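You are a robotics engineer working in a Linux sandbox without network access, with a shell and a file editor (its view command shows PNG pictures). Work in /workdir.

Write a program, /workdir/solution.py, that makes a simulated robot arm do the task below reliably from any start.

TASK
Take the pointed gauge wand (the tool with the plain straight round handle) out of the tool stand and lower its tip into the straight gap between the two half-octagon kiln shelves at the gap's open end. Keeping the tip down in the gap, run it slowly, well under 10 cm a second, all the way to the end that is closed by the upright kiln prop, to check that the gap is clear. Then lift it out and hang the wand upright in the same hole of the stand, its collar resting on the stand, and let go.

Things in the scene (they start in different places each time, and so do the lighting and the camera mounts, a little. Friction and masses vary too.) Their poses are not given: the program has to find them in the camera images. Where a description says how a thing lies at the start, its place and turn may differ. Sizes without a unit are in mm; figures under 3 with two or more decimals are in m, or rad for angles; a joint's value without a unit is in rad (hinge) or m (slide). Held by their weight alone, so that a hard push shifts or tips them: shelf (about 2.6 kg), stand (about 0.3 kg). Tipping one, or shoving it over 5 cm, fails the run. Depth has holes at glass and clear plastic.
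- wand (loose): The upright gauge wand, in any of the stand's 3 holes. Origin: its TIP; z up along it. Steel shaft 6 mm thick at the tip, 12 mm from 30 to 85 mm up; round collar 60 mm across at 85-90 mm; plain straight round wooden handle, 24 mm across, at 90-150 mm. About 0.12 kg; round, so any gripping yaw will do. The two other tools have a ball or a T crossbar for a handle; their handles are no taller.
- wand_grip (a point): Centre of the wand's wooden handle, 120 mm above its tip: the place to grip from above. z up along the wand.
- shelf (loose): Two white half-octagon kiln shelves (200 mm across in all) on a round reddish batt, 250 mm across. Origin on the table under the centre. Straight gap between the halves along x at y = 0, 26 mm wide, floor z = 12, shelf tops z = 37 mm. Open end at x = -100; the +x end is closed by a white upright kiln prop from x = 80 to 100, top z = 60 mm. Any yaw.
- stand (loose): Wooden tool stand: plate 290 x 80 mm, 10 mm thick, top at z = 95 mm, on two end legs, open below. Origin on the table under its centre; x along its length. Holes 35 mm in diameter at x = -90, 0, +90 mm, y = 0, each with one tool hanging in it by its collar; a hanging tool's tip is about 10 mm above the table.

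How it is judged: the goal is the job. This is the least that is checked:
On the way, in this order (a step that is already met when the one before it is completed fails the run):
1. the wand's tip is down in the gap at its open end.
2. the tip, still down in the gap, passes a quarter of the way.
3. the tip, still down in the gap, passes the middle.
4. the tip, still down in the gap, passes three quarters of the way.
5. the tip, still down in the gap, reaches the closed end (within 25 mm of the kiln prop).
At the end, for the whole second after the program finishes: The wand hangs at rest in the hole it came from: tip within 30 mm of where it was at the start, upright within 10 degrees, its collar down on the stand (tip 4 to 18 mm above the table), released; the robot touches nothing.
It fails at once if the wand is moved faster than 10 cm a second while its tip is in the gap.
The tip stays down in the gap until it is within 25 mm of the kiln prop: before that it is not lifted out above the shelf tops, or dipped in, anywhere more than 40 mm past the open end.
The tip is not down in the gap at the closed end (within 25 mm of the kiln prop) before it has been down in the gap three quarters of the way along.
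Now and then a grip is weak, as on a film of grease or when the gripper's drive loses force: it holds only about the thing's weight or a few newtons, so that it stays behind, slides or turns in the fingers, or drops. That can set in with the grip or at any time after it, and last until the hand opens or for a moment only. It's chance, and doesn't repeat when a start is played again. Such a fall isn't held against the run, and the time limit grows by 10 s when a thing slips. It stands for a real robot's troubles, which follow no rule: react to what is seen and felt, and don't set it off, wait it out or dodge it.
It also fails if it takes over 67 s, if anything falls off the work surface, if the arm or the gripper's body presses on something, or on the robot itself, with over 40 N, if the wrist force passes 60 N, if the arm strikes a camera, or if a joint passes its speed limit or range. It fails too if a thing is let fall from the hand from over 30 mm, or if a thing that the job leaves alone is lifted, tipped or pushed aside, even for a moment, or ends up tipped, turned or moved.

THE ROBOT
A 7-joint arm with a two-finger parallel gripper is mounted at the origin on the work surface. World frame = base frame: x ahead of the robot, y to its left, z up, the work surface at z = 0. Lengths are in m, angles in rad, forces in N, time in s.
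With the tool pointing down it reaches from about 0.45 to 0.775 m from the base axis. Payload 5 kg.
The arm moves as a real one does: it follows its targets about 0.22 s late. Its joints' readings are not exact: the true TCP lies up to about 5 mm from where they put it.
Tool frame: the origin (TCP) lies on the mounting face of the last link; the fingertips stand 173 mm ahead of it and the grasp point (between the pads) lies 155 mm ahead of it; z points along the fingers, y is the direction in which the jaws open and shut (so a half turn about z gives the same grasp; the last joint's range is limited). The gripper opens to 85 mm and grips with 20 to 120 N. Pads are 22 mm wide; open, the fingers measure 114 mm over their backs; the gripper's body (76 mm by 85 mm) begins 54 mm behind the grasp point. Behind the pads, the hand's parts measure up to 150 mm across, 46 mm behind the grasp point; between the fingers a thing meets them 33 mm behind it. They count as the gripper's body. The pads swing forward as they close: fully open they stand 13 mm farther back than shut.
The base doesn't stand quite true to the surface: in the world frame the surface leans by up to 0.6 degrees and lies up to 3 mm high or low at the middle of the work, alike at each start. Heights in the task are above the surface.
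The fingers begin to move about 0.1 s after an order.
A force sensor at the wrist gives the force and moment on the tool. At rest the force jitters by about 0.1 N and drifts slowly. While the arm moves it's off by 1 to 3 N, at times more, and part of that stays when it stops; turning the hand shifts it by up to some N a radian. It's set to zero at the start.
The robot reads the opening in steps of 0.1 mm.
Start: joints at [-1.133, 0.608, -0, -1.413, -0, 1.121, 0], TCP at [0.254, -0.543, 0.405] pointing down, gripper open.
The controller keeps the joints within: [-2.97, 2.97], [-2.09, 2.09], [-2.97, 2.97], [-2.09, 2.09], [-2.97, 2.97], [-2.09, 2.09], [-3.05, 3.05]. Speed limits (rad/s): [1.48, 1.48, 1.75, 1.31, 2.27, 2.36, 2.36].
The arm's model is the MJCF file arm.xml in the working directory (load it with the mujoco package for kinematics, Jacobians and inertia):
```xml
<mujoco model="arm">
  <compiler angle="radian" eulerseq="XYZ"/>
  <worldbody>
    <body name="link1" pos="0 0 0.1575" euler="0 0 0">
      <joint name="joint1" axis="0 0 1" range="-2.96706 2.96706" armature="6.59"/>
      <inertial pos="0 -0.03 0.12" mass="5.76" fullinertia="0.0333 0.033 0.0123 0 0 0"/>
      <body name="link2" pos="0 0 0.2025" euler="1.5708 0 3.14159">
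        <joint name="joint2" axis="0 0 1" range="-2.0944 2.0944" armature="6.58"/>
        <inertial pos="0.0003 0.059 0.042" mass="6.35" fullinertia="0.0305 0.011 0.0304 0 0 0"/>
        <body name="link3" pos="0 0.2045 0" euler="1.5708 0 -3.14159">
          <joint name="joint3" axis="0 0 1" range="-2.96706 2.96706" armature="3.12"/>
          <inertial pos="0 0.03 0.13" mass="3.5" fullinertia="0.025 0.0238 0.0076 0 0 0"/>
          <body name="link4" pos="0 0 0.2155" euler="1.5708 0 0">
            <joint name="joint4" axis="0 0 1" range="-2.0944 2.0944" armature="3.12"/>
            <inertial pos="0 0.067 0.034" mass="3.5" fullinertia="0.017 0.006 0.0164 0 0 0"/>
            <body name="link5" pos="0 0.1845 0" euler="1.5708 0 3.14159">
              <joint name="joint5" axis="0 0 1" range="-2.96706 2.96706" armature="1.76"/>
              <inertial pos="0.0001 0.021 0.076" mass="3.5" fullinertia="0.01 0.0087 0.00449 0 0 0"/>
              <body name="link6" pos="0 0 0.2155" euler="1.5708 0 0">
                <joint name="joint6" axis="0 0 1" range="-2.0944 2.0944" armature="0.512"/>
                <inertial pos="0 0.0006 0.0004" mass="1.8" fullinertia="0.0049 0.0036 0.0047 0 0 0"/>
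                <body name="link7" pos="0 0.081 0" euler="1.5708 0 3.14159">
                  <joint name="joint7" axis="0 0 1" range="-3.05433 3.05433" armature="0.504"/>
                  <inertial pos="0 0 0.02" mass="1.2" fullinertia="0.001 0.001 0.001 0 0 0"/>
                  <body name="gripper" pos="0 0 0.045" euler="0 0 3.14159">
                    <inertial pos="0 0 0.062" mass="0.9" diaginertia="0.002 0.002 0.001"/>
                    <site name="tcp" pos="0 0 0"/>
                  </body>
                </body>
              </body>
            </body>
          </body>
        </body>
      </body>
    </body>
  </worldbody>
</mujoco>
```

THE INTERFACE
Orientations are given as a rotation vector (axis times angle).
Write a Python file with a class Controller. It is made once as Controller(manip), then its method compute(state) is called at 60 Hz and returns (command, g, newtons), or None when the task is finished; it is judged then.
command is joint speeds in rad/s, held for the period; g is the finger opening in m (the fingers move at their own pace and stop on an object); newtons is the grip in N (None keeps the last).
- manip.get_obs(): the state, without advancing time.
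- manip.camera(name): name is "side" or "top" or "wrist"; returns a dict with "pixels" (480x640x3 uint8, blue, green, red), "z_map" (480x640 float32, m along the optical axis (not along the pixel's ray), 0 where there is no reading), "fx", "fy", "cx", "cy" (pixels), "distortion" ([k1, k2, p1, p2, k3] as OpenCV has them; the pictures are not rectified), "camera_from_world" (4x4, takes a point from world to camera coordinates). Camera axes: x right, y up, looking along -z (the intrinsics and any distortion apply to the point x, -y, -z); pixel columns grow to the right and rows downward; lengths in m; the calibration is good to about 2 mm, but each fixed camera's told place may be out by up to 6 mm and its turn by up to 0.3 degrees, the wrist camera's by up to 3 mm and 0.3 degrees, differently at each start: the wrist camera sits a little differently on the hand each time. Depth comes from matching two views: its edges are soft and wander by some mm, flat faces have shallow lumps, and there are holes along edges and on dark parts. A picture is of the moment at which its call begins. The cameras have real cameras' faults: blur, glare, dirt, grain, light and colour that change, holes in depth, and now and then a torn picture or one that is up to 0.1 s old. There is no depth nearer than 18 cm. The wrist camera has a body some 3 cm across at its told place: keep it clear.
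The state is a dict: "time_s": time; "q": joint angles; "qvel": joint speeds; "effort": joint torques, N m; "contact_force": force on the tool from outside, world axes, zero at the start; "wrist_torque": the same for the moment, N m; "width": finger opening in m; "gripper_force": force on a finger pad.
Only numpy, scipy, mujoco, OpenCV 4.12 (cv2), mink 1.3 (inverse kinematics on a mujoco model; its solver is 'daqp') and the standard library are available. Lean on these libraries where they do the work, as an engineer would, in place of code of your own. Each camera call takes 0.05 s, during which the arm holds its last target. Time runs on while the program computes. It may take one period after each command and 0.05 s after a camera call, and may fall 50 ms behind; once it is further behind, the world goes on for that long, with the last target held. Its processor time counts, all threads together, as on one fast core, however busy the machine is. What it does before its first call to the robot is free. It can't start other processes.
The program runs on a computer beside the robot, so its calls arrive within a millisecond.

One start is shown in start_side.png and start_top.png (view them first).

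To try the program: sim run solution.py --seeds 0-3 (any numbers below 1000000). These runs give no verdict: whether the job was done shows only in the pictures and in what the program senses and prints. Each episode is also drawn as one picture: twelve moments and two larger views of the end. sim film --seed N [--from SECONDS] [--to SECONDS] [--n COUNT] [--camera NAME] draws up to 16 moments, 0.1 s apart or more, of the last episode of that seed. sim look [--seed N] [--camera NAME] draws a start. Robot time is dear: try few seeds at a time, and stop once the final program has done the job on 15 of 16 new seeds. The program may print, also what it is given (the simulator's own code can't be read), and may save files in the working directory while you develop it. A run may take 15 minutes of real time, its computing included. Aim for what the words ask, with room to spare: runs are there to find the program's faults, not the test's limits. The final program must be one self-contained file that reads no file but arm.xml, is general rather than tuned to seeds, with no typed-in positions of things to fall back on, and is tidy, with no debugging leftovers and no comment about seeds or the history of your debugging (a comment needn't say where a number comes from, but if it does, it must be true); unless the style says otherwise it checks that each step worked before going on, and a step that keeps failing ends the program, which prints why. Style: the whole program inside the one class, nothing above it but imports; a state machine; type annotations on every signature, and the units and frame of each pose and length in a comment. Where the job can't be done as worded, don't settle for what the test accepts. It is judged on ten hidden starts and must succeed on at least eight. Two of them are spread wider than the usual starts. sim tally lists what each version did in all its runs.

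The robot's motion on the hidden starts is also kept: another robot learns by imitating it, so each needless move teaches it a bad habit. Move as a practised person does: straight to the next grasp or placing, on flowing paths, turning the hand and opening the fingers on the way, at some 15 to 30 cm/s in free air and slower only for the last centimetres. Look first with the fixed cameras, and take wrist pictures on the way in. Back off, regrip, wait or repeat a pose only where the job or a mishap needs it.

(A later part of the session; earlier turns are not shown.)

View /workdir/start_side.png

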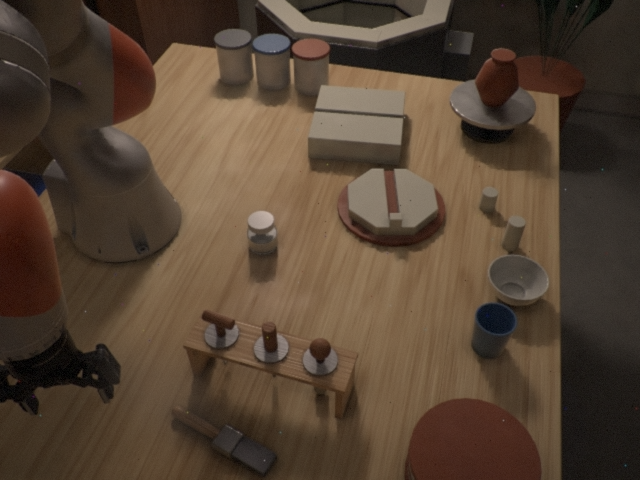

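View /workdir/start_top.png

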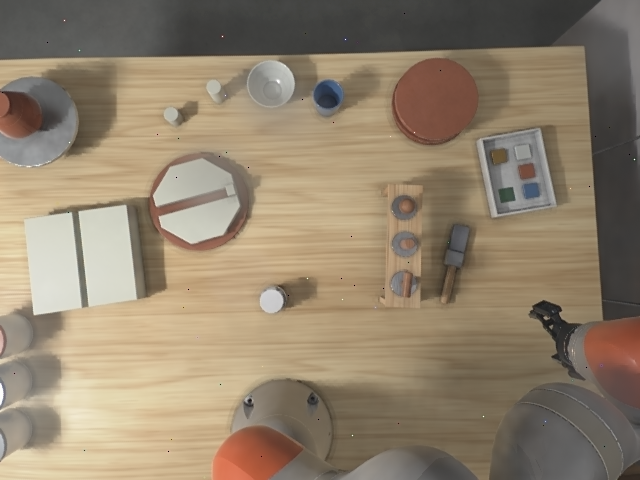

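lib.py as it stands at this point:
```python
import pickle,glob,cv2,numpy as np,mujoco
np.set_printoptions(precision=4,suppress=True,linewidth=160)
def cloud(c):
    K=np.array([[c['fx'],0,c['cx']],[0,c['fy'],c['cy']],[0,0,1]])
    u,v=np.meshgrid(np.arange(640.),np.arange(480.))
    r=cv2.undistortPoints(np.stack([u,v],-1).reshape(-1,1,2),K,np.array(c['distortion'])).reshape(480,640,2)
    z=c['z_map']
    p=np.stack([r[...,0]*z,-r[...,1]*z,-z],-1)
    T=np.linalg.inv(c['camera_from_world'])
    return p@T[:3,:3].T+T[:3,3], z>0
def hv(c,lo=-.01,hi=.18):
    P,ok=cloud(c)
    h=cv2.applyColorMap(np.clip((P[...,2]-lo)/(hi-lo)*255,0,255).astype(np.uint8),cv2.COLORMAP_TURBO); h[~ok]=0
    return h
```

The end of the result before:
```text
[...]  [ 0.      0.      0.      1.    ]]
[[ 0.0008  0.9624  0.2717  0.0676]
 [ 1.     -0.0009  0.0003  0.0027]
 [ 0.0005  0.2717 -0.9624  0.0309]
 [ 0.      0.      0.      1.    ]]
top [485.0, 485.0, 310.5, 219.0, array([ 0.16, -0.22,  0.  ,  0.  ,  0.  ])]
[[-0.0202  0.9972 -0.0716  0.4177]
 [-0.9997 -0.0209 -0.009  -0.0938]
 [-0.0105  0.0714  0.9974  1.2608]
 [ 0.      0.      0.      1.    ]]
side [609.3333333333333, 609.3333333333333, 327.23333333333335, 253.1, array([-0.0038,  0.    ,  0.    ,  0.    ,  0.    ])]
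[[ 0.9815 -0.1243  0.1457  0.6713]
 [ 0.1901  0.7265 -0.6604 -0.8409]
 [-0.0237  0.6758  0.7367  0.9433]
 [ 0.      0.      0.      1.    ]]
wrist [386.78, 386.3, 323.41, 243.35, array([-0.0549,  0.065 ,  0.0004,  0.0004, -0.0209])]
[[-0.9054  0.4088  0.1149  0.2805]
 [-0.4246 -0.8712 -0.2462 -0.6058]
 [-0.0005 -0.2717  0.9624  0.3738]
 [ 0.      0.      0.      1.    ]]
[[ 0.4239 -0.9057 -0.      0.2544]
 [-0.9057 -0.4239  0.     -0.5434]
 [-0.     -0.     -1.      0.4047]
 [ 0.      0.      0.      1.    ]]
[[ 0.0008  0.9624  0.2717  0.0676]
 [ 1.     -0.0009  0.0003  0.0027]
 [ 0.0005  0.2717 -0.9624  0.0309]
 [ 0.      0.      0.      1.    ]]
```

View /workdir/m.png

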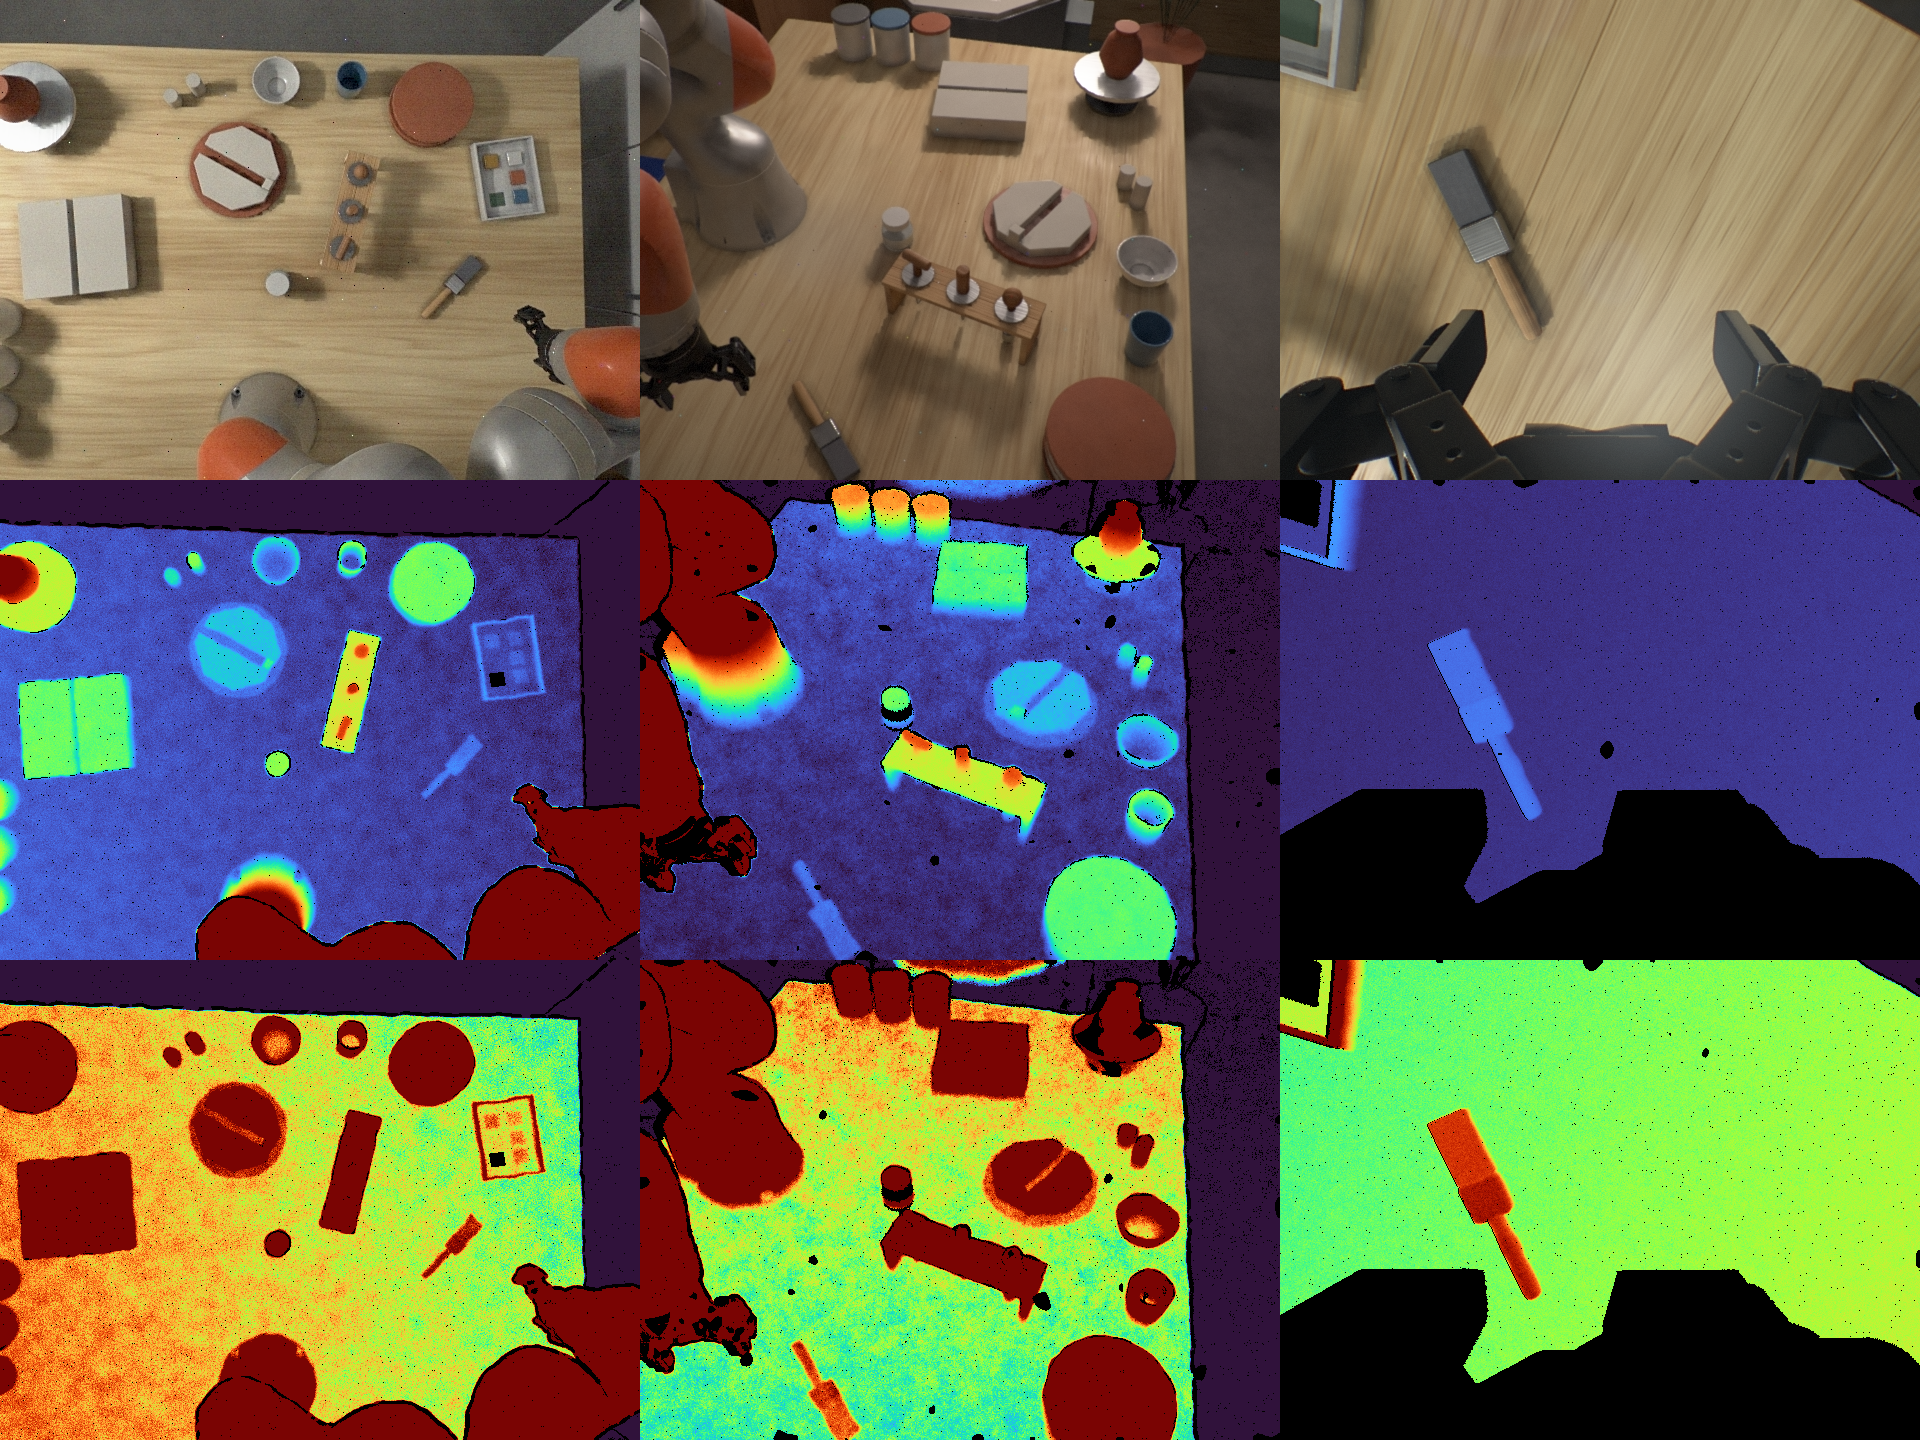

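```bash
cd /workdir; python -c "
from lib import *
F=sorted(glob.glob('data/start*'))
rows=[]
for f in F[:4]:
  d=pickle.load(open(f,'rb'));r=[]
  for n in ['top','side']:
    c=d[n][0];P,ok=cloud(c);col=c['pixels'][ok];P=P[ok]
    s=(abs(P[:,2])<.02)&(P[:,0]>.25)&(P[:,0]<.8)&(abs(P[:,1])<.5);A=np.c_[P[:,:2],np.ones(len(P))]
    for t in [.008,.005,.005]:
      k=np.linalg.lstsq(A[s],P[s,2],rcond=None)[0];h=P[:,2]-A@k;s=(abs(h)<t)&(P[:,0]>.25)&(P[:,0]<.8)&(abs(P[:,1])<.5)
    print(n,k,h[s].std())
    im=np.zeros((480,800,3),np.uint8);o=np.argsort(h)
    cm=cv2.applyColorMap(np.clip(h/.17*255,0,255).astype(np.uint8)[:,None],cv2.COLORMAP_TURBO)[:,0]
    for i in o:
      if .33<P[i,0]<.81 and -.5<P[i,1]<.3: cv2.circle(im,(int((.3-P[i,1])*1000),int((.81-P[i,0])*1000)),1,cm[i].tolist(),-1)
    r.append(im)
  rows.append(np.hstack(r))
cv2.imwrite('m.png',np.vstack(rows))
"; python -c "
import mujoco,os
os.environ['MUJOCO_GL']='egl'
print(mujoco.__version__)
m=mujoco.MjModel.from_xml_path('/workdir/arm.xml')
try: mujoco.Renderer(m); print('ok')
except Exception as e: print(e)"
```

View /workdir/m.png

```text
top [-0.0028  0.0088  0.0057] 0.002320880021971986
side [-0.0014  0.0102  0.0011] 0.0021799573561771444
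top [-0.0058  0.0045  0.0091] 0.0023212222805282915
side [-0.0052  0.0038 -0.0011] 0.002155024713953566
top [-0.0077  0.0135  0.002 ] 0.002318664589352238
side [-0.0088  0.0073  0.0033] 0.0021859537709103117
top [-0.0064  0.0099  0.0044] 0.0022945512203517253
side [-0.0105  0.0106  0.0052] 0.002174208603189655
3.10.0
module 'mujoco.rendering.classic.gl_context' has no attribute 'GLContext'
```

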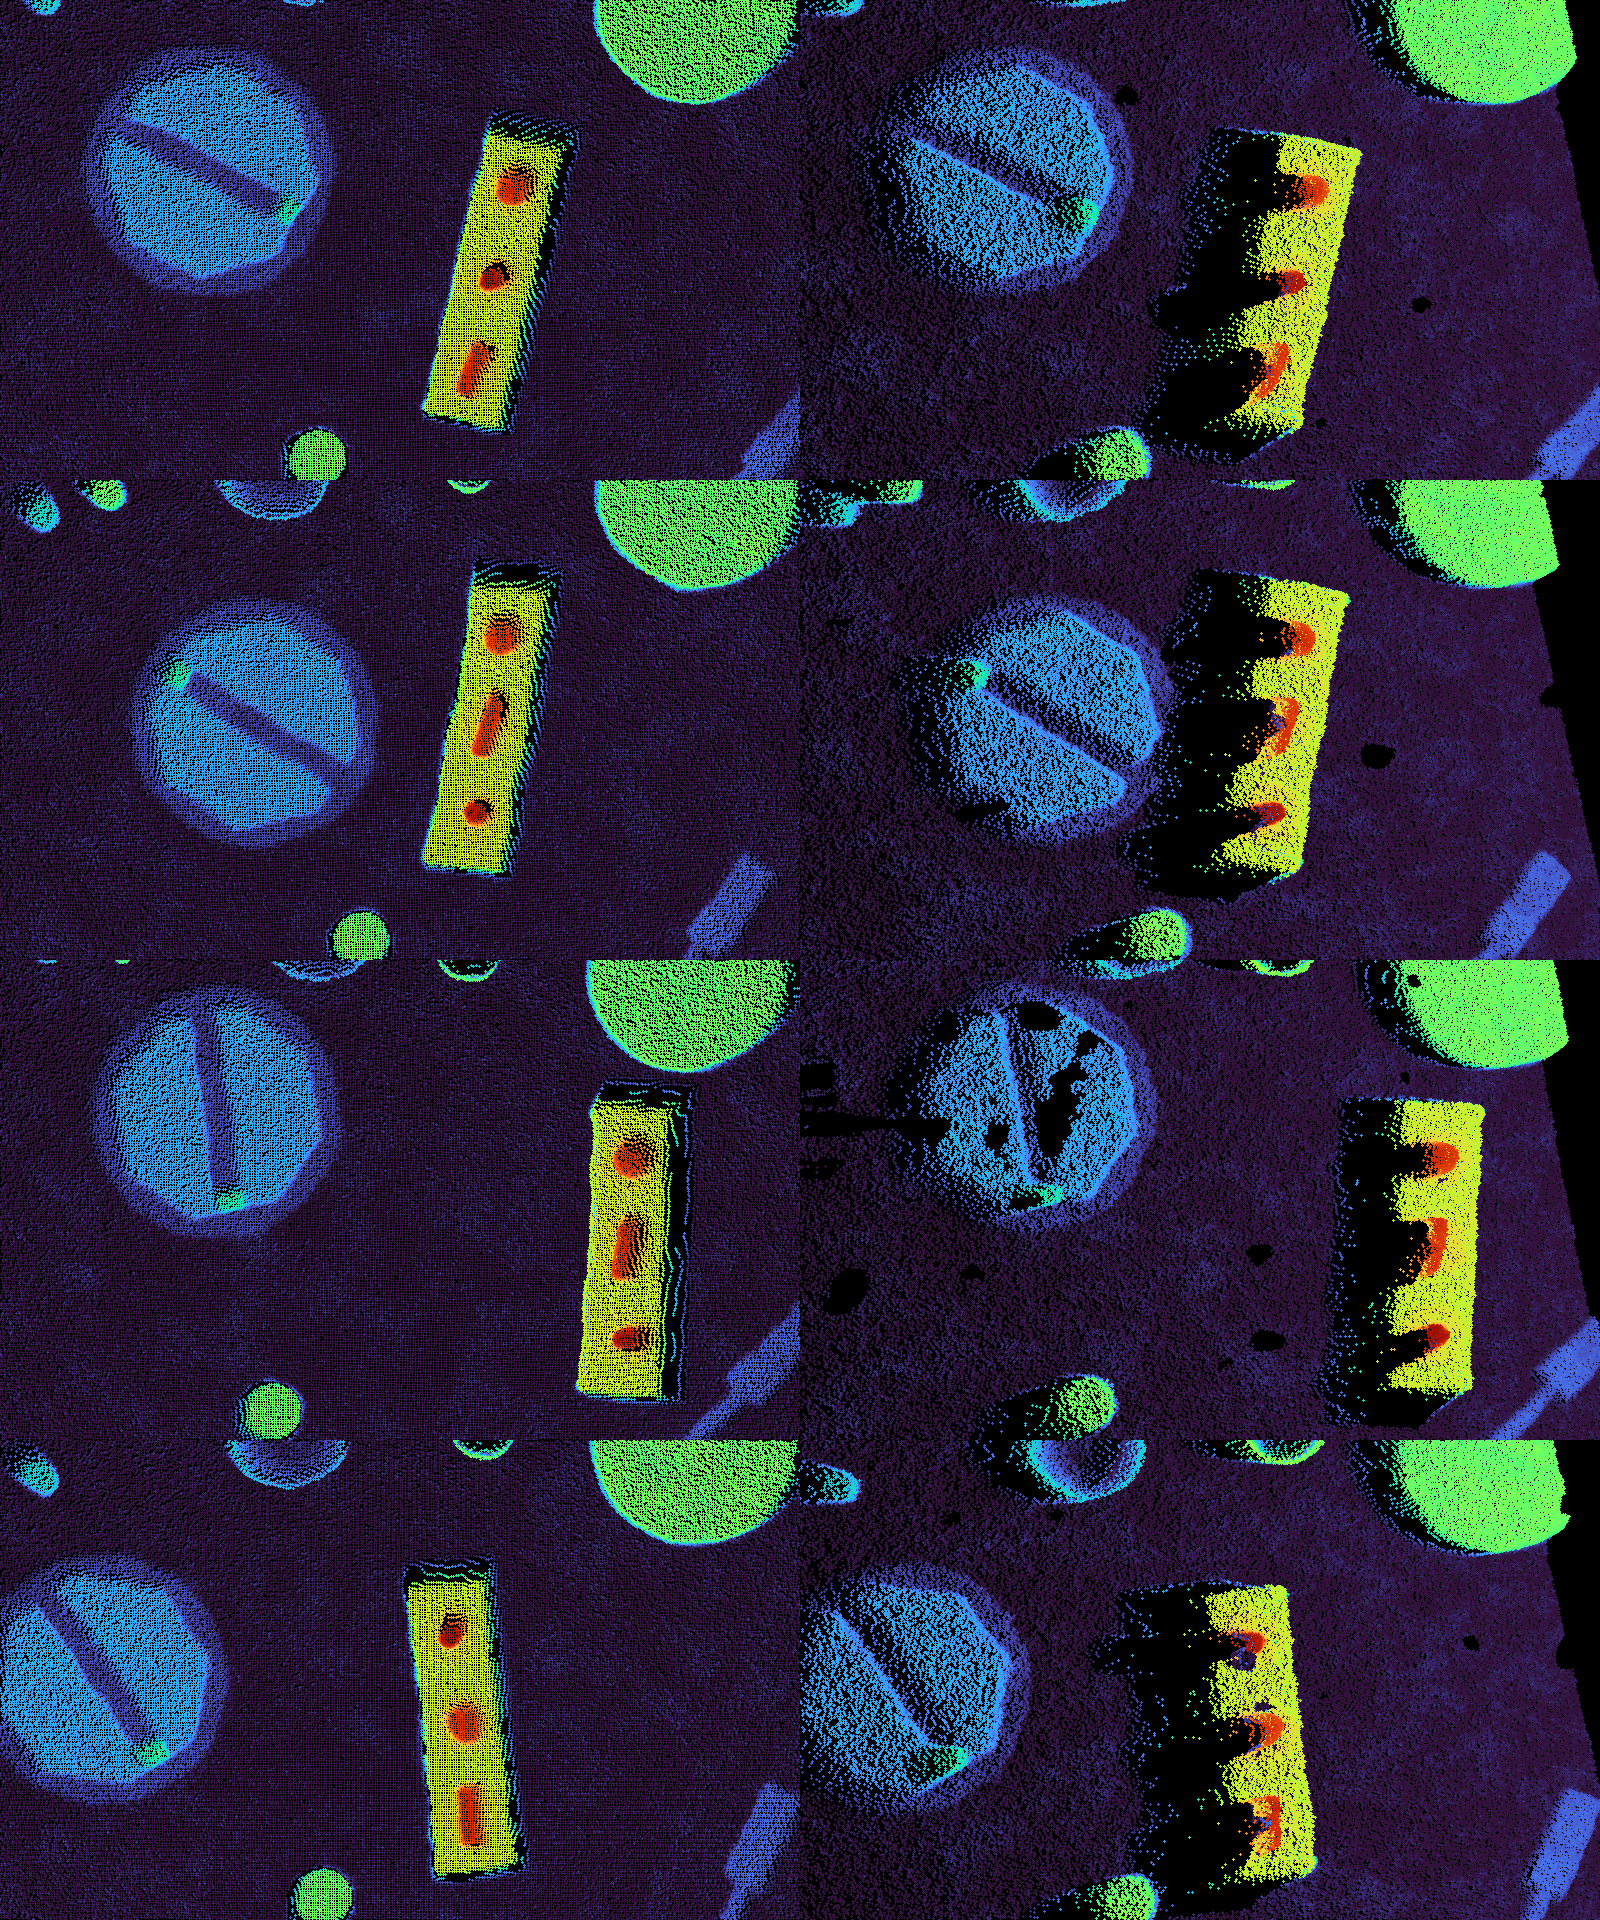

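```bash
cd /workdir; cat > proto.py <<'E'
import pickle, time
import cv2, mink, mujoco, numpy as np
from scipy.optimize import least_squares
from scipy.spatial.transform import Rotation as Rot
class Controller:
    DT=1/60
    def __init__(s,manip):
        s.manip=manip
        s.model=mujoco.MjModel.from_xml_path('arm.xml'); s.data=mujoco.MjData(s.model)
        s.cfg=mink.Configuration(s.model)
        s.task=mink.FrameTask('tcp','site',1.0,0.5,lm_damping=1e-3)
        s.post=mink.PostureTask(s.model,cost=[0,0,.02,0,0,0,0])
        s.lim=[mink.ConfigurationLimit(s.model),mink.VelocityLimit(s.model,{f'joint{i+1}':.8*v for i,v in enumerate([1.48,1.48,1.75,1.31,2.27,2.36,2.36])})]
        s.st=manip.get_obs(); s.cfg.update(s.st['q']); s.post.set_target(s.st['q'])
        s.p,s.R=s.fk(s.st['q']); s.gp,s.gR=s.p.copy(),s.R
        s.strokes=[]; s.g=.085; s.N=60; s.rays={}; s.log=[]; s.pics=[]; s.gen=s.main(); s.tag=''
    def fk(s,q):
        s.data.qpos[:]=q; mujoco.mj_kinematics(s.model,s.data); R=s.data.site_xmat[0].reshape(3,3).copy()
        return s.data.site_xpos[0]+R[:,2]*.155,Rot.from_matrix(R)
    def move(s,p,R=None,v=.28,a=.7):
        R=s.gR if R is None else R
        d=np.array(p)-s.gp; w=(R*s.gR.inv()).as_rotvec(); s.gp=np.array(p); s.gR=R
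        L=max(np.linalg.norm(d)/v,np.linalg.norm(w)/1.0,1e-3); r=max(min(v/a,np.sqrt(L*v/a)),.15); L=max(L,r)
        n=np.convolve(np.ones(int(np.ceil(L/s.DT))),np.hanning(int(r*1.3/s.DT)+2)[1:-1]); n/=n.sum()
        s.strokes.append([list(n),d,w])
    def compute(s,st):
        s.st=st
        try: next(s.gen)
        except StopIteration:
            pickle.dump((s.log,s.pics),open(f'data/proto_{time.time():.1f}.pkl','wb')); return None
        for n,d,w in s.strokes:
            f=n.pop(0); s.p=s.p+f*d; s.R=Rot.from_rotvec(f*w)*s.R
        s.strokes=[k for k in s.strokes if k[0]]
        M=s.R.as_matrix(); s.task.set_target(mink.SE3.from_rotation_and_translation(mink.SO3.from_matrix(M),s.p-M[:,2]*.155))
        v=mink.solve_ik(s.cfg,[s.task,s.post],s.DT,'daqp',damping=1e-6,limits=s.lim); s.cfg.integrate_inplace(v,s.DT)
        s.log.append(dict(st,ref=s.p.copy(),qr=s.cfg.q.copy(),p=s.fk(st['q'])[0],tag=s.tag))
        return v,s.g,s.N
    def look(s,n):
        st=s.manip.get_obs(); c=s.manip.camera(n); s.pics.append((s.tag,n,st,c))
        if n not in s.rays:
            K=np.array([[c['fx'],0,c['cx']],[0,c['fy'],c['cy']],[0,0,1]]); u,v=np.meshgrid(np.arange(0,640.,2),np.arange(0,480.,2))
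            r=cv2.undistortPoints(np.stack([u,v],-1).reshape(-1,1,2),K,np.array(c['distortion']))[:,0]; s.rays[n]=np.c_[r[:,0],-r[:,1],-np.ones(len(r))]
        z=c['z_map'][::2,::2].ravel(); T=np.linalg.inv(c['camera_from_world'])
        return (s.rays[n]*z[:,None])[z>0]@T[:3,:3].T+T[:3,3]
    def level(s,P): return P-np.outer(P[:,:2]@s.k[:2]+s.k[2],[0,0,1])
    @staticmethod
    def ext(a,b): return np.where((a>0)&(b>0),np.hypot(a,b),np.maximum(a,b))
    def shelf_sdf(s,P,w):
        c,n=np.cos(w[3]),np.sin(w[3]); Q=P-w[:3]; x=c*Q[:,0]+n*Q[:,1]; y=abs(c*Q[:,1]-n*Q[:,0]); z=Q[:,2]
        o=np.maximum(np.maximum(np.maximum(abs(x),y),(abs(x)+y)*.7071)-.1,.013-y)
        return np.minimum(np.minimum(z-.012,s.ext(o,z-.037)),s.ext(np.maximum(abs(x-.09)-.01,y-.013),z-.06))
    def fit_shelf(s,P,w):
        P=P[(np.hypot(*(P[:,:2]-w[:2]).T)<.118)&(P[:,2]<.075)]; P=P[::len(P)//3000+1]
        return least_squares(lambda w:s.shelf_sdf(P,w),w,loss='cauchy',f_scale=.002,x_scale=[1,1,1,10],max_nfev=15).x
    def wait(s,t):
        for _ in range(int(t*60)): yield
    def near(s,d):
        while np.linalg.norm(s.gp-s.p)>d: yield
    def main(s):
        P=s.look('top'); s.look('side'); s.look('wrist')
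        P=P[(P[:,0]>.25)&(P[:,0]<.85)&(abs(P[:,1])<.6)]; A=np.c_[P[:,:2],np.ones(len(P))]; m=abs(P[:,2])<.025
        for t in [.008,.005,.005]:
            s.k=np.linalg.lstsq(A[m],P[m,2],rcond=None)[0]; m=abs(P[:,2]-A@s.k)<t
        P=s.level(P); G=np.zeros((121,241),np.float32); ij=((P[:,:2]-[.25,-.6])/.005+.5).astype(int); np.maximum.at(G,tuple(ij.T),P[:,2])
        G=cv2.morphologyEx(G,cv2.MORPH_CLOSE,np.ones((2,2)))
        X,Y=np.mgrid[-35:36,-35:36]*.005; r=np.hypot(X,Y)
        S=cv2.filter2D(((G>.027)&(G<.047)).astype(np.float32),-1,(r<.1)-((r>.11)&(r<.135))*1.); c=np.array(np.unravel_index(S.argmax(),S.shape))*.005+[.25,-.6]
        Q=P[np.hypot(*(P[:,:2]-c).T)<.118]
        yaw=min(np.arange(0,6.28,.07),key=lambda a:np.minimum(abs(s.shelf_sdf(Q,np.r_[c,0,a])),.015).sum())
        sh=s.fit_shelf(P,np.r_[c,0,yaw]); best=[]
        for a in np.arange(-1.57,1.57,.06):
            x=abs(X*np.cos(a)+Y*np.sin(a)); y=abs(Y*np.cos(a)-X*np.sin(a)); d=np.maximum(x-.145,y-.04)
            S=cv2.filter2D(((G>.086)&(G<.17)).astype(np.float32),-1,2.*(d<0)-(d<.025)); best.append((S.max(),a,np.array(np.unravel_index(S.argmax(),S.shape))*.005+[.25,-.6]))
        _,a,c=max(best,key=lambda b:b[0]); u=np.array([np.cos(a),np.sin(a)])
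        H=[P[(np.hypot(*(P[:,:2]-c-u*k).T)<.04)&(P[:,2]>.135)] for k in (-.09,0,.09)]; print([len(h) for h in H],sh,c,a)
        w=min(H,key=len)[:,:2].mean(0); tz=lambda p:p[:2]@s.k[:2]+s.k[2]
        R=Rot.from_euler('z',np.arctan2(w[1],w[0]))*Rot.from_euler('x',np.pi)
        s.tag='approach'; s.move([*w,.235],R); s.g=.07
        for d in (.12,.05,.01):
            yield from s.near(d); s.look('wrist')
        yield from s.wait(.6); s.tag='hover'
        P=s.level(s.look('wrist')); Q=P[(np.hypot(*(P[:,:2]-w).T)<.035)&(P[:,2]>.14)]; top=np.percentile(Q[:,2],70); w2=Q[Q[:,2]>top-.003,:2].mean(0); print(w2-w,top); w=w2
        gz=top-.03+tz(w); s.tag='down'; s.move([*w,gz],v=.15)
        for d in (.07,.04,.01):
            yield from s.near(d); s.look('wrist')
        yield from s.wait(.5); s.tag='open'; s.look('wrist'); s.g=0; yield from s.wait(1.0); s.tag='closed'; s.look('wrist')
        s.tag='lift'; s.move([*w,gz+.17],v=.2); yield from s.near(.12); s.look('wrist'); yield from s.near(.03); s.look('wrist')
        u=np.array([np.cos(sh[3]),np.sin(sh[3])]); e=sh[:2]-.088*u
        s.tag='carry'; s.move([*e,.25])
        for d in (.2,.1,.04,.005):
            yield from s.near(d); s.look('wrist')
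        yield from s.wait(.6); s.tag='over'; sh2=s.fit_shelf(s.level(s.look('wrist')),sh); print(sh2-sh); sh=sh2; s.look('side'); s.look('top')
        u=np.array([np.cos(sh[3]),np.sin(sh[3])]); e=sh[:2]-.088*u; f=sh[:2]+.066*u
        s.tag='lower'; s.move([*e,tz(e)+sh[2]+.175],v=.15); yield from s.near(.003); s.look('wrist'); s.move([*e,tz(e)+sh[2]+.141],v=.04); yield from s.near(.001)
        s.tag='run'; s.move([*f,tz(f)+sh[2]+.141],v=.04)
        for d in (.145,.1,.05,.002):
            yield from s.near(d); s.look('wrist')
        s.look('side'); s.tag='out'; s.move(s.gp+[0,0,.03],v=.04); yield from s.near(.003); s.move([*f,gz+.17],v=.2); yield from s.near(.03)
        s.tag='back'; s.move([*w,gz+.17]); yield from s.near(.01); s.look('wrist'); s.move([*w,gz+.015],v=.15); yield from s.near(.002)
        s.tag='seat'; s.move([*w,gz-.001],v=.02); yield from s.near(.0001); yield from s.wait(.5); s.g=.07; s.tag='rel'; yield from s.wait(.6); s.move([*w,gz+.09],v=.2); yield from s.near(.001); yield from s.wait(.4); s.look('wrist')
E
time sim run proto.py --seeds 0-3; ls data pics
```

```text
seed 0: ran (23.85 s, 0.07 s of it while the program computed)
  peaks (forces smoothed over 0.04 s; joint_speed as a share of its limit): {'wrist_N': 28.2, 'joint_speed': 0.34}
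  printed:
    [48, 35, 21] [5.70105326e-01 1.97184705e-01 1.48356680e-04 3.74476290e+00] [ 0.53  -0.155] 0.11000000000000143
    [-0.00176472 -0.00663865] 0.16183069929963254
    [-0.00381983 -0.00457606  0.00055036  0.00465172]
seed 1: ran (23.81 s, 0.14 s of it while the program computed)
  peaks (forces smoothed over 0.04 s; joint_speed as a share of its limit): {'wrist_N': 34.91, 'joint_speed': 0.57}
  printed:
    [25, 43, 29] [ 6.58439886e-01  8.40087849e-02 -2.30962907e-04  3.29353712e+00] [ 0.525 -0.32 ] -0.06999999999999873
    [ 0.00321018 -0.01025246] 0.16646276071904725
    [ 0.00543896 -0.01181408  0.00507348  0.02321278]
seed 2: ran (23.27 s, 0.12 s of it while the program computed)
  peaks (forces smoothed over 0.04 s; joint_speed as a share of its limit): {'wrist_N': 33.7, 'joint_speed': 0.4}
  printed:
    [38, 20, 33] [ 6.40698385e-01  9.13026012e-02 -1.21896317e-05  4.22730913e+00] [ 0.535 -0.185] -0.2499999999999989
    [-0.00821811 -0.00758186] 0.15737906893186798
    [-0.00780143 -0.00455162 -0.00295357 -0.00980064]
seed 3: ran (22.55 s, 0.12 s of it while the program computed)
  peaks (forces smoothed over 0.04 s; joint_speed as a share of its limit): {'wrist_N': 41.43, 'joint_speed': 0.37}
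  printed:
    [17, 43, 32] [ 5.67193030e-01  4.62414521e-02 -1.54058554e-04  1.00934056e+00] [ 0.565 -0.18 ] -0.18999999999999884
    [ 6.12669772e-05 -1.57382637e-03] 0.15666055051925756
    [ 1.75972300e-03 -9.77100999e-05 -2.03354073e-03  4.48579540e-03]
seed 0 drawn, picture: /workdir/pics/film_12_0.png
seed 1 drawn, picture: /workdir/pics/film_12_1.png
seed 2 drawn, picture: /workdir/pics/film_12_2.png
seed 3 drawn, picture: /workdir/pics/film_12_3.png
4 run
data:
proto_1799220504.2.pkl
proto_1799220506.5.pkl
proto_1799220506.7.pkl
proto_1799220507.0.pkl
start_1799220209.490.pkl
start_1799220209.965.pkl
start_1799220210.283.pkl
start_1799220212.205.pkl
start_1799220220.522.pkl
start_1799220220.656.pkl
start_1799220220.777.pkl
start_1799220225.459.pkl

pics:
film_12_0.png
film_12_1.png
film_12_2.png
film_12_3.png
look_1.png
look_2.png
look_3.png
look_4.png
look_5.png
look_6.png
look_7.png
look_8.png

real	1m9.283s
user	0m0.034s
sys	0m0.004s
```

View /workdir/pics/film_12_1.png

```bash
cd /workdir; python -c "
from lib import *
F=sorted(glob.glob('data/proto*'))
for f in F:
  log,pics=pickle.load(open(f,'rb'))
  print(f,len(log))
  tags=[]
  for l in log:
    if l['tag'] not in tags: tags.append(l['tag'])
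  for t in tags:
    L=[l for l in log if l['tag']==t]; Fo=np.array([l['contact_force'] for l in L])
    print(f'{t:9s} t={L[0][\"time_s\"]:.2f}',Fo.min(0).round(1),Fo.max(0).round(1),'w',L[-1]['width'],'gf',round(L[-1]['gripper_force'],1),'err',((L[-1]['p']-L[-1]['ref'])*1e3).round(1))
log,pics=pickle.load(open(F[0],'rb'))
W=[p for p in pics if p[1]=='wrist'];print(len(W))
ims=[]
for t,n,st,c in W[1:25]:
  im=c['pixels'].copy();cv2.putText(im,t,(10,30),0,1,(0,0,255),2)
  ims.append(cv2.resize(np.hstack([im,hv(c)]),(640,240)))
while len(ims)%3: ims.append(ims[0]*0)
cv2.imwrite('m.png',np.vstack([np.hstack(ims[i:i+3]) for i in range(0,len(ims),3)]))
"; python -c "import matplotlib"
```

View /workdir/m.png

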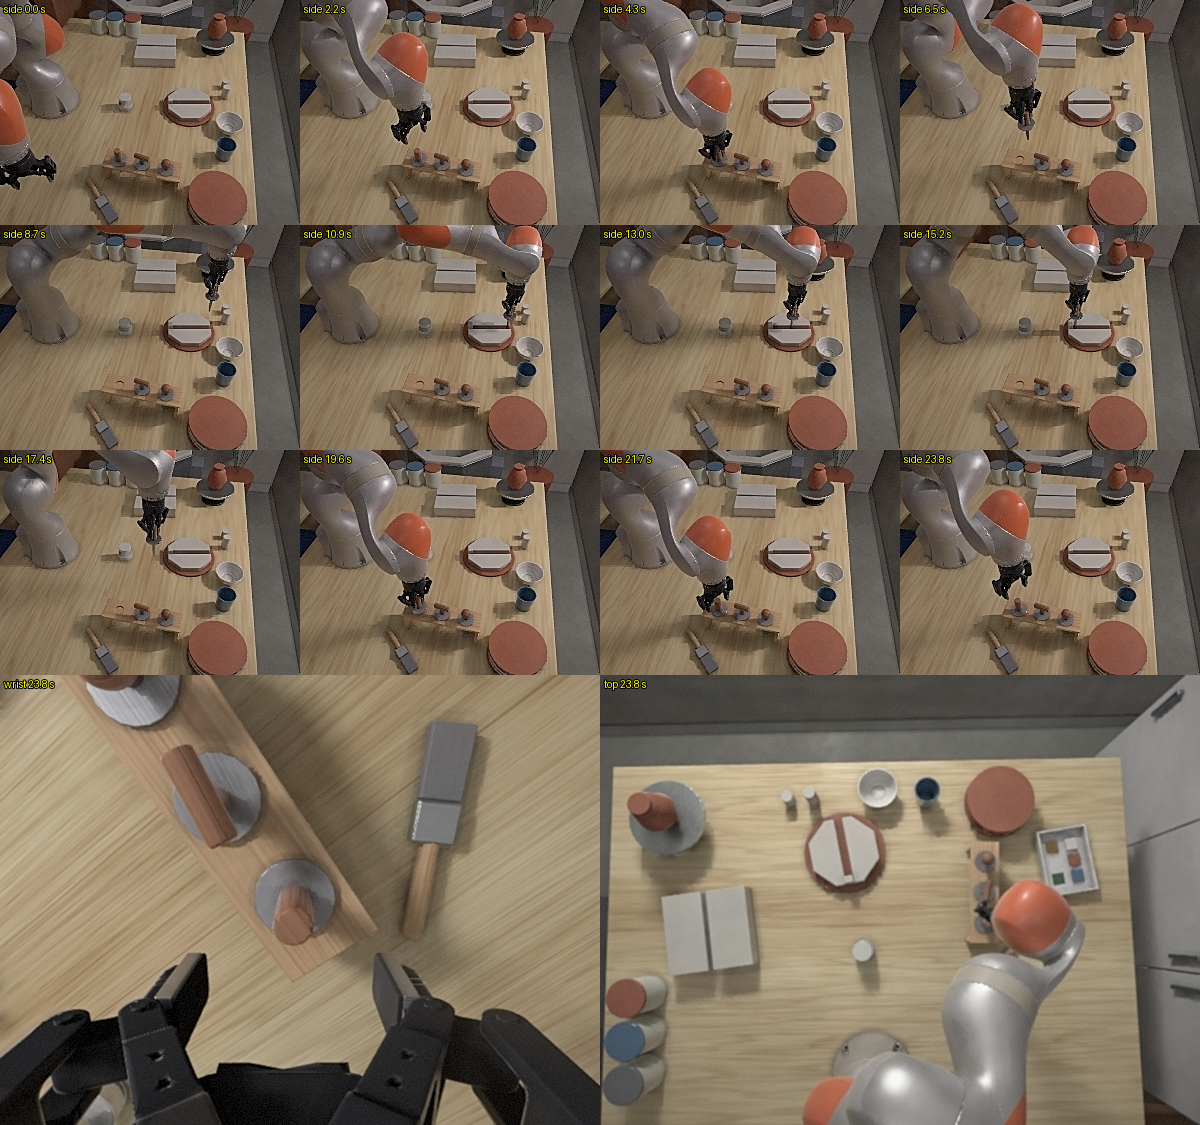

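```text
data/proto_1799220504.2.pkl 1181
approach  t=0.00 [-1.6 -2.  -1.6] [1.  1.9 1.3] w 0.070059 gf 0.0 err [-0.3 -0.5  0. ]
down      t=2.72 [-1.5 -0.5 -1.2] [0.2 0.9 1.2] w 0.070059 gf 0.0 err [-0.   0.   1.1]
open      t=4.18 [-5.3 -0.1 -0.5] [-0.   2.6 17. ] w 0.022748 gf 58.4 err [ 0.1 -0.   0.2]
lift      t=5.23 [-2.  -0.6 -3.3] [-0.1  1.2  7.2] w 0.022627 gf 58.7 err [  0.5  -0.2 -44.9]
carry     t=6.22 [-1.5 -1.4 -3.4] [1.  1.9 0.4] w 0.022627 gf 58.7 err [-0.1 -0.3  0.1]
lower     t=7.97 [-1.1 -0.5 -3.1] [0.2 0.7 0.2] w 0.022627 gf 58.7 err [-0.  -0.   8.6]
run       t=9.72 [-1.3 -0.6 -2.4] [-0.   0.6 -1.1] w 0.022627 gf 58.7 err [-4.7 -7.6 -0.1]
out       t=13.78 [-1.6 -0.6 -3.4] [-0.   0.8 -0.9] w 0.022627 gf 58.7 err [  0.4   0.1 -43.6]
back      t=15.33 [-2.3 -1.6 -3. ] [1.  1.9 0.2] w 0.022627 gf 58.7 err [ 0.3 -0.1 28.7]
seat      t=17.93 [-8.6 -0.5 -2.8] [-0.1  2.4 39.6] w 0.022748 gf 62.6 err [ 0.3 -0.1  0.9]
rel       t=19.37 [-8.7 -0.6 -2.1] [ 0.2  2.6 40.8] w 0.069938 gf 0.0 err [ 0.1 -0.  -1.4]
data/proto_1799220506.5.pkl 1224
approach  t=0.00 [-1.5 -1.9 -1.9] [1.7 2.3 1.4] w 0.070059 gf 0.0 err [-0.3 -0.4  0. ]
down      t=2.88 [-0.8 -0.2 -1.2] [1.  1.3 1.3] w 0.070059 gf 0.0 err [0.1 0.1 1.1]
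open      t=4.37 [-3.1  0.6 -0. ] [ 0.4  2.6 14.3] w 0.022748 gf 58.4 err [ 0.1 -0.   0.2]
lift      t=5.42 [-0.8 -0.5 -2.7] [0.8 2.  6.4] w 0.022627 gf 58.7 err [  0.5  -0.2 -44.9]
carry     t=6.40 [-1.2 -1.2 -1.8] [1.9 2.9 1.1] w 0.022627 gf 58.7 err [-0.1 -0.3 -0. ]
lower     t=9.02 [-0.4 -0.1 -2.4] [0.9 1.3 0.6] w 0.022627 gf 58.7 err [-0.  -0.   8.6]
run       t=10.78 [-0.3  0.2 -1.5] [ 0.8  1.4 -0.2] w 0.022627 gf 58.7 err [4.2 7.8 0. ]
out       t=14.85 [-0.5  0.1 -2.3] [ 1.   1.3 -0.4] w 0.022627 gf 58.7 err [  0.4   0.  -43.7]
back      t=16.40 [-1.1 -1.7 -2.2] [1.5 2.6 1.4] w 0.022627 gf 58.7 err [ 0.3 -0.1 28.3]
seat      t=18.78 [-5.9  0.2 -2.3] [ 0.8  2.6 32.4] w 0.022748 gf 61.8 err [ 0.4 -0.2  1. ]
rel       t=20.20 [-6.   0.1 -1.4] [ 0.9  2.7 33.3] w 0.069938 gf 0.0 err [ 0.1 -0.  -1.4]
data/proto_1799220506.7.pkl 1262
approach  t=0.00 [-4.1 -1.5 -1.2] [0.  1.5 1. ] w 0.070059 gf 0.0 err [-0.4 -0.4  0. ]
down      t=3.15 [-4.  -2.2 -1.5] [-2.6 -0.2  1.3] w 0.070059 gf 0.0 err [0.  0.1 1.1]
open      t=4.62 [-7.7 -1.2 -0.3] [-3.3 -0.7 12.5] w 0.022748 gf 58.6 err [ 0.1 -0.   0.2]
lift      t=5.67 [-4.3 -1.9 -3.1] [-2.8 -0.3  5.4] w 0.022627 gf 58.7 err [  0.4  -0.1 -44.1]
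carry     t=6.67 [-4.4 -2.7 -2.2] [-2.4  1.9  0.5] w 0.022627 gf 58.7 err [-0.1 -0.3 -0. ]
lower     t=9.30 [-4.4 -1.3 -3.3] [-2.9  0.3 -0.1] w 0.022627 gf 58.7 err [-0.  -0.   8.5]
run       t=11.05 [-4.1 -1.3 -2.3] [-2.7 -0.1 -0.8] w 0.022627 gf 58.7 err [ 7.3  5.1 -0. ]
out       t=15.12 [-4.2 -1.9 -2.9] [-2.8 -0.1 -1.1] w 0.022627 gf 58.7 err [  0.4   0.1 -44.3]
back      t=16.65 [-4.8 -3.7 -3. ] [-2.4  1.2  0.5] w 0.022627 gf 58.7 err [ 0.3 -0.1 28.3]
seat      t=19.35 [-9.4 -1.3 -2.9] [-3.1  0.3 27. ] w 0.022748 gf 61.3 err [ 0.3 -0.1  1. ]
rel       t=20.78 [-9.7 -1.3 -1.5] [-2.4  0.3 27.8] w 0.069938 gf 0.0 err [ 0.1 -0.  -1.4]
data/proto_1799220507.0.pkl 1255
approach  t=0.00 [-1.3 -1.2 -1.2] [2.2 2.5 1.2] w 0.070059 gf 0.0 err [-0.3 -0.4  0. ]
down      t=2.33 [ 0.1  0.5 -1.3] [1.6 1.6 1.6] w 0.070059 gf 0.0 err [-0.   0.1  1.1]
open      t=3.79 [-2.8 -0.6 -0.3] [ 1.1  2.9 15.2] w 0.022748 gf 58.5 err [ 0.1 -0.1  0.2]
lift      t=4.84 [-0.2  0.7 -3.5] [1.8 1.7 6.2] w 0.022627 gf 58.7 err [  0.4  -0.3 -44.9]
carry     t=5.83 [-0.8 -0.7 -2.6] [2.2 3.8 0.3] w 0.022627 gf 58.7 err [-0.2 -0.3 -0.1]
lower     t=8.91 [ 0.4  0.4 -1.9] [1.5 1.9 0.1] w 0.022627 gf 58.7 err [-0.  -0.   8.5]
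run       t=10.68 [ 0.5  0.5 -1.9] [ 1.5  1.8 -0.6] w 0.022627 gf 58.7 err [ 8.8  1.5 -0.1]
out       t=14.74 [ 0.1  0.3 -3. ] [ 1.4  2.2 -0.9] w 0.022627 gf 58.7 err [  0.4   0.  -44.3]
back      t=16.27 [-0.2 -0.8 -2.8] [2.3 3.4 0.4] w 0.022627 gf 58.7 err [ 0.2 -0.2 28.3]
seat      t=19.32 [-4.4  0.2 -2.3] [ 1.4  4.4 33.7] w 0.022748 gf 61.6 err [ 0.3 -0.3  1. ]
rel       t=20.74 [-4.5  0.3 -1.5] [ 1.5  4.6 34.8] w 0.069938 gf 0.0 err [ 0.1 -0.1 -1.4]
24
Traceback (most recent call last):
  File "<string>", line 1, in <module>
    import matplotlib
ModuleNotFoundError: No module named 'matplotlib'
```

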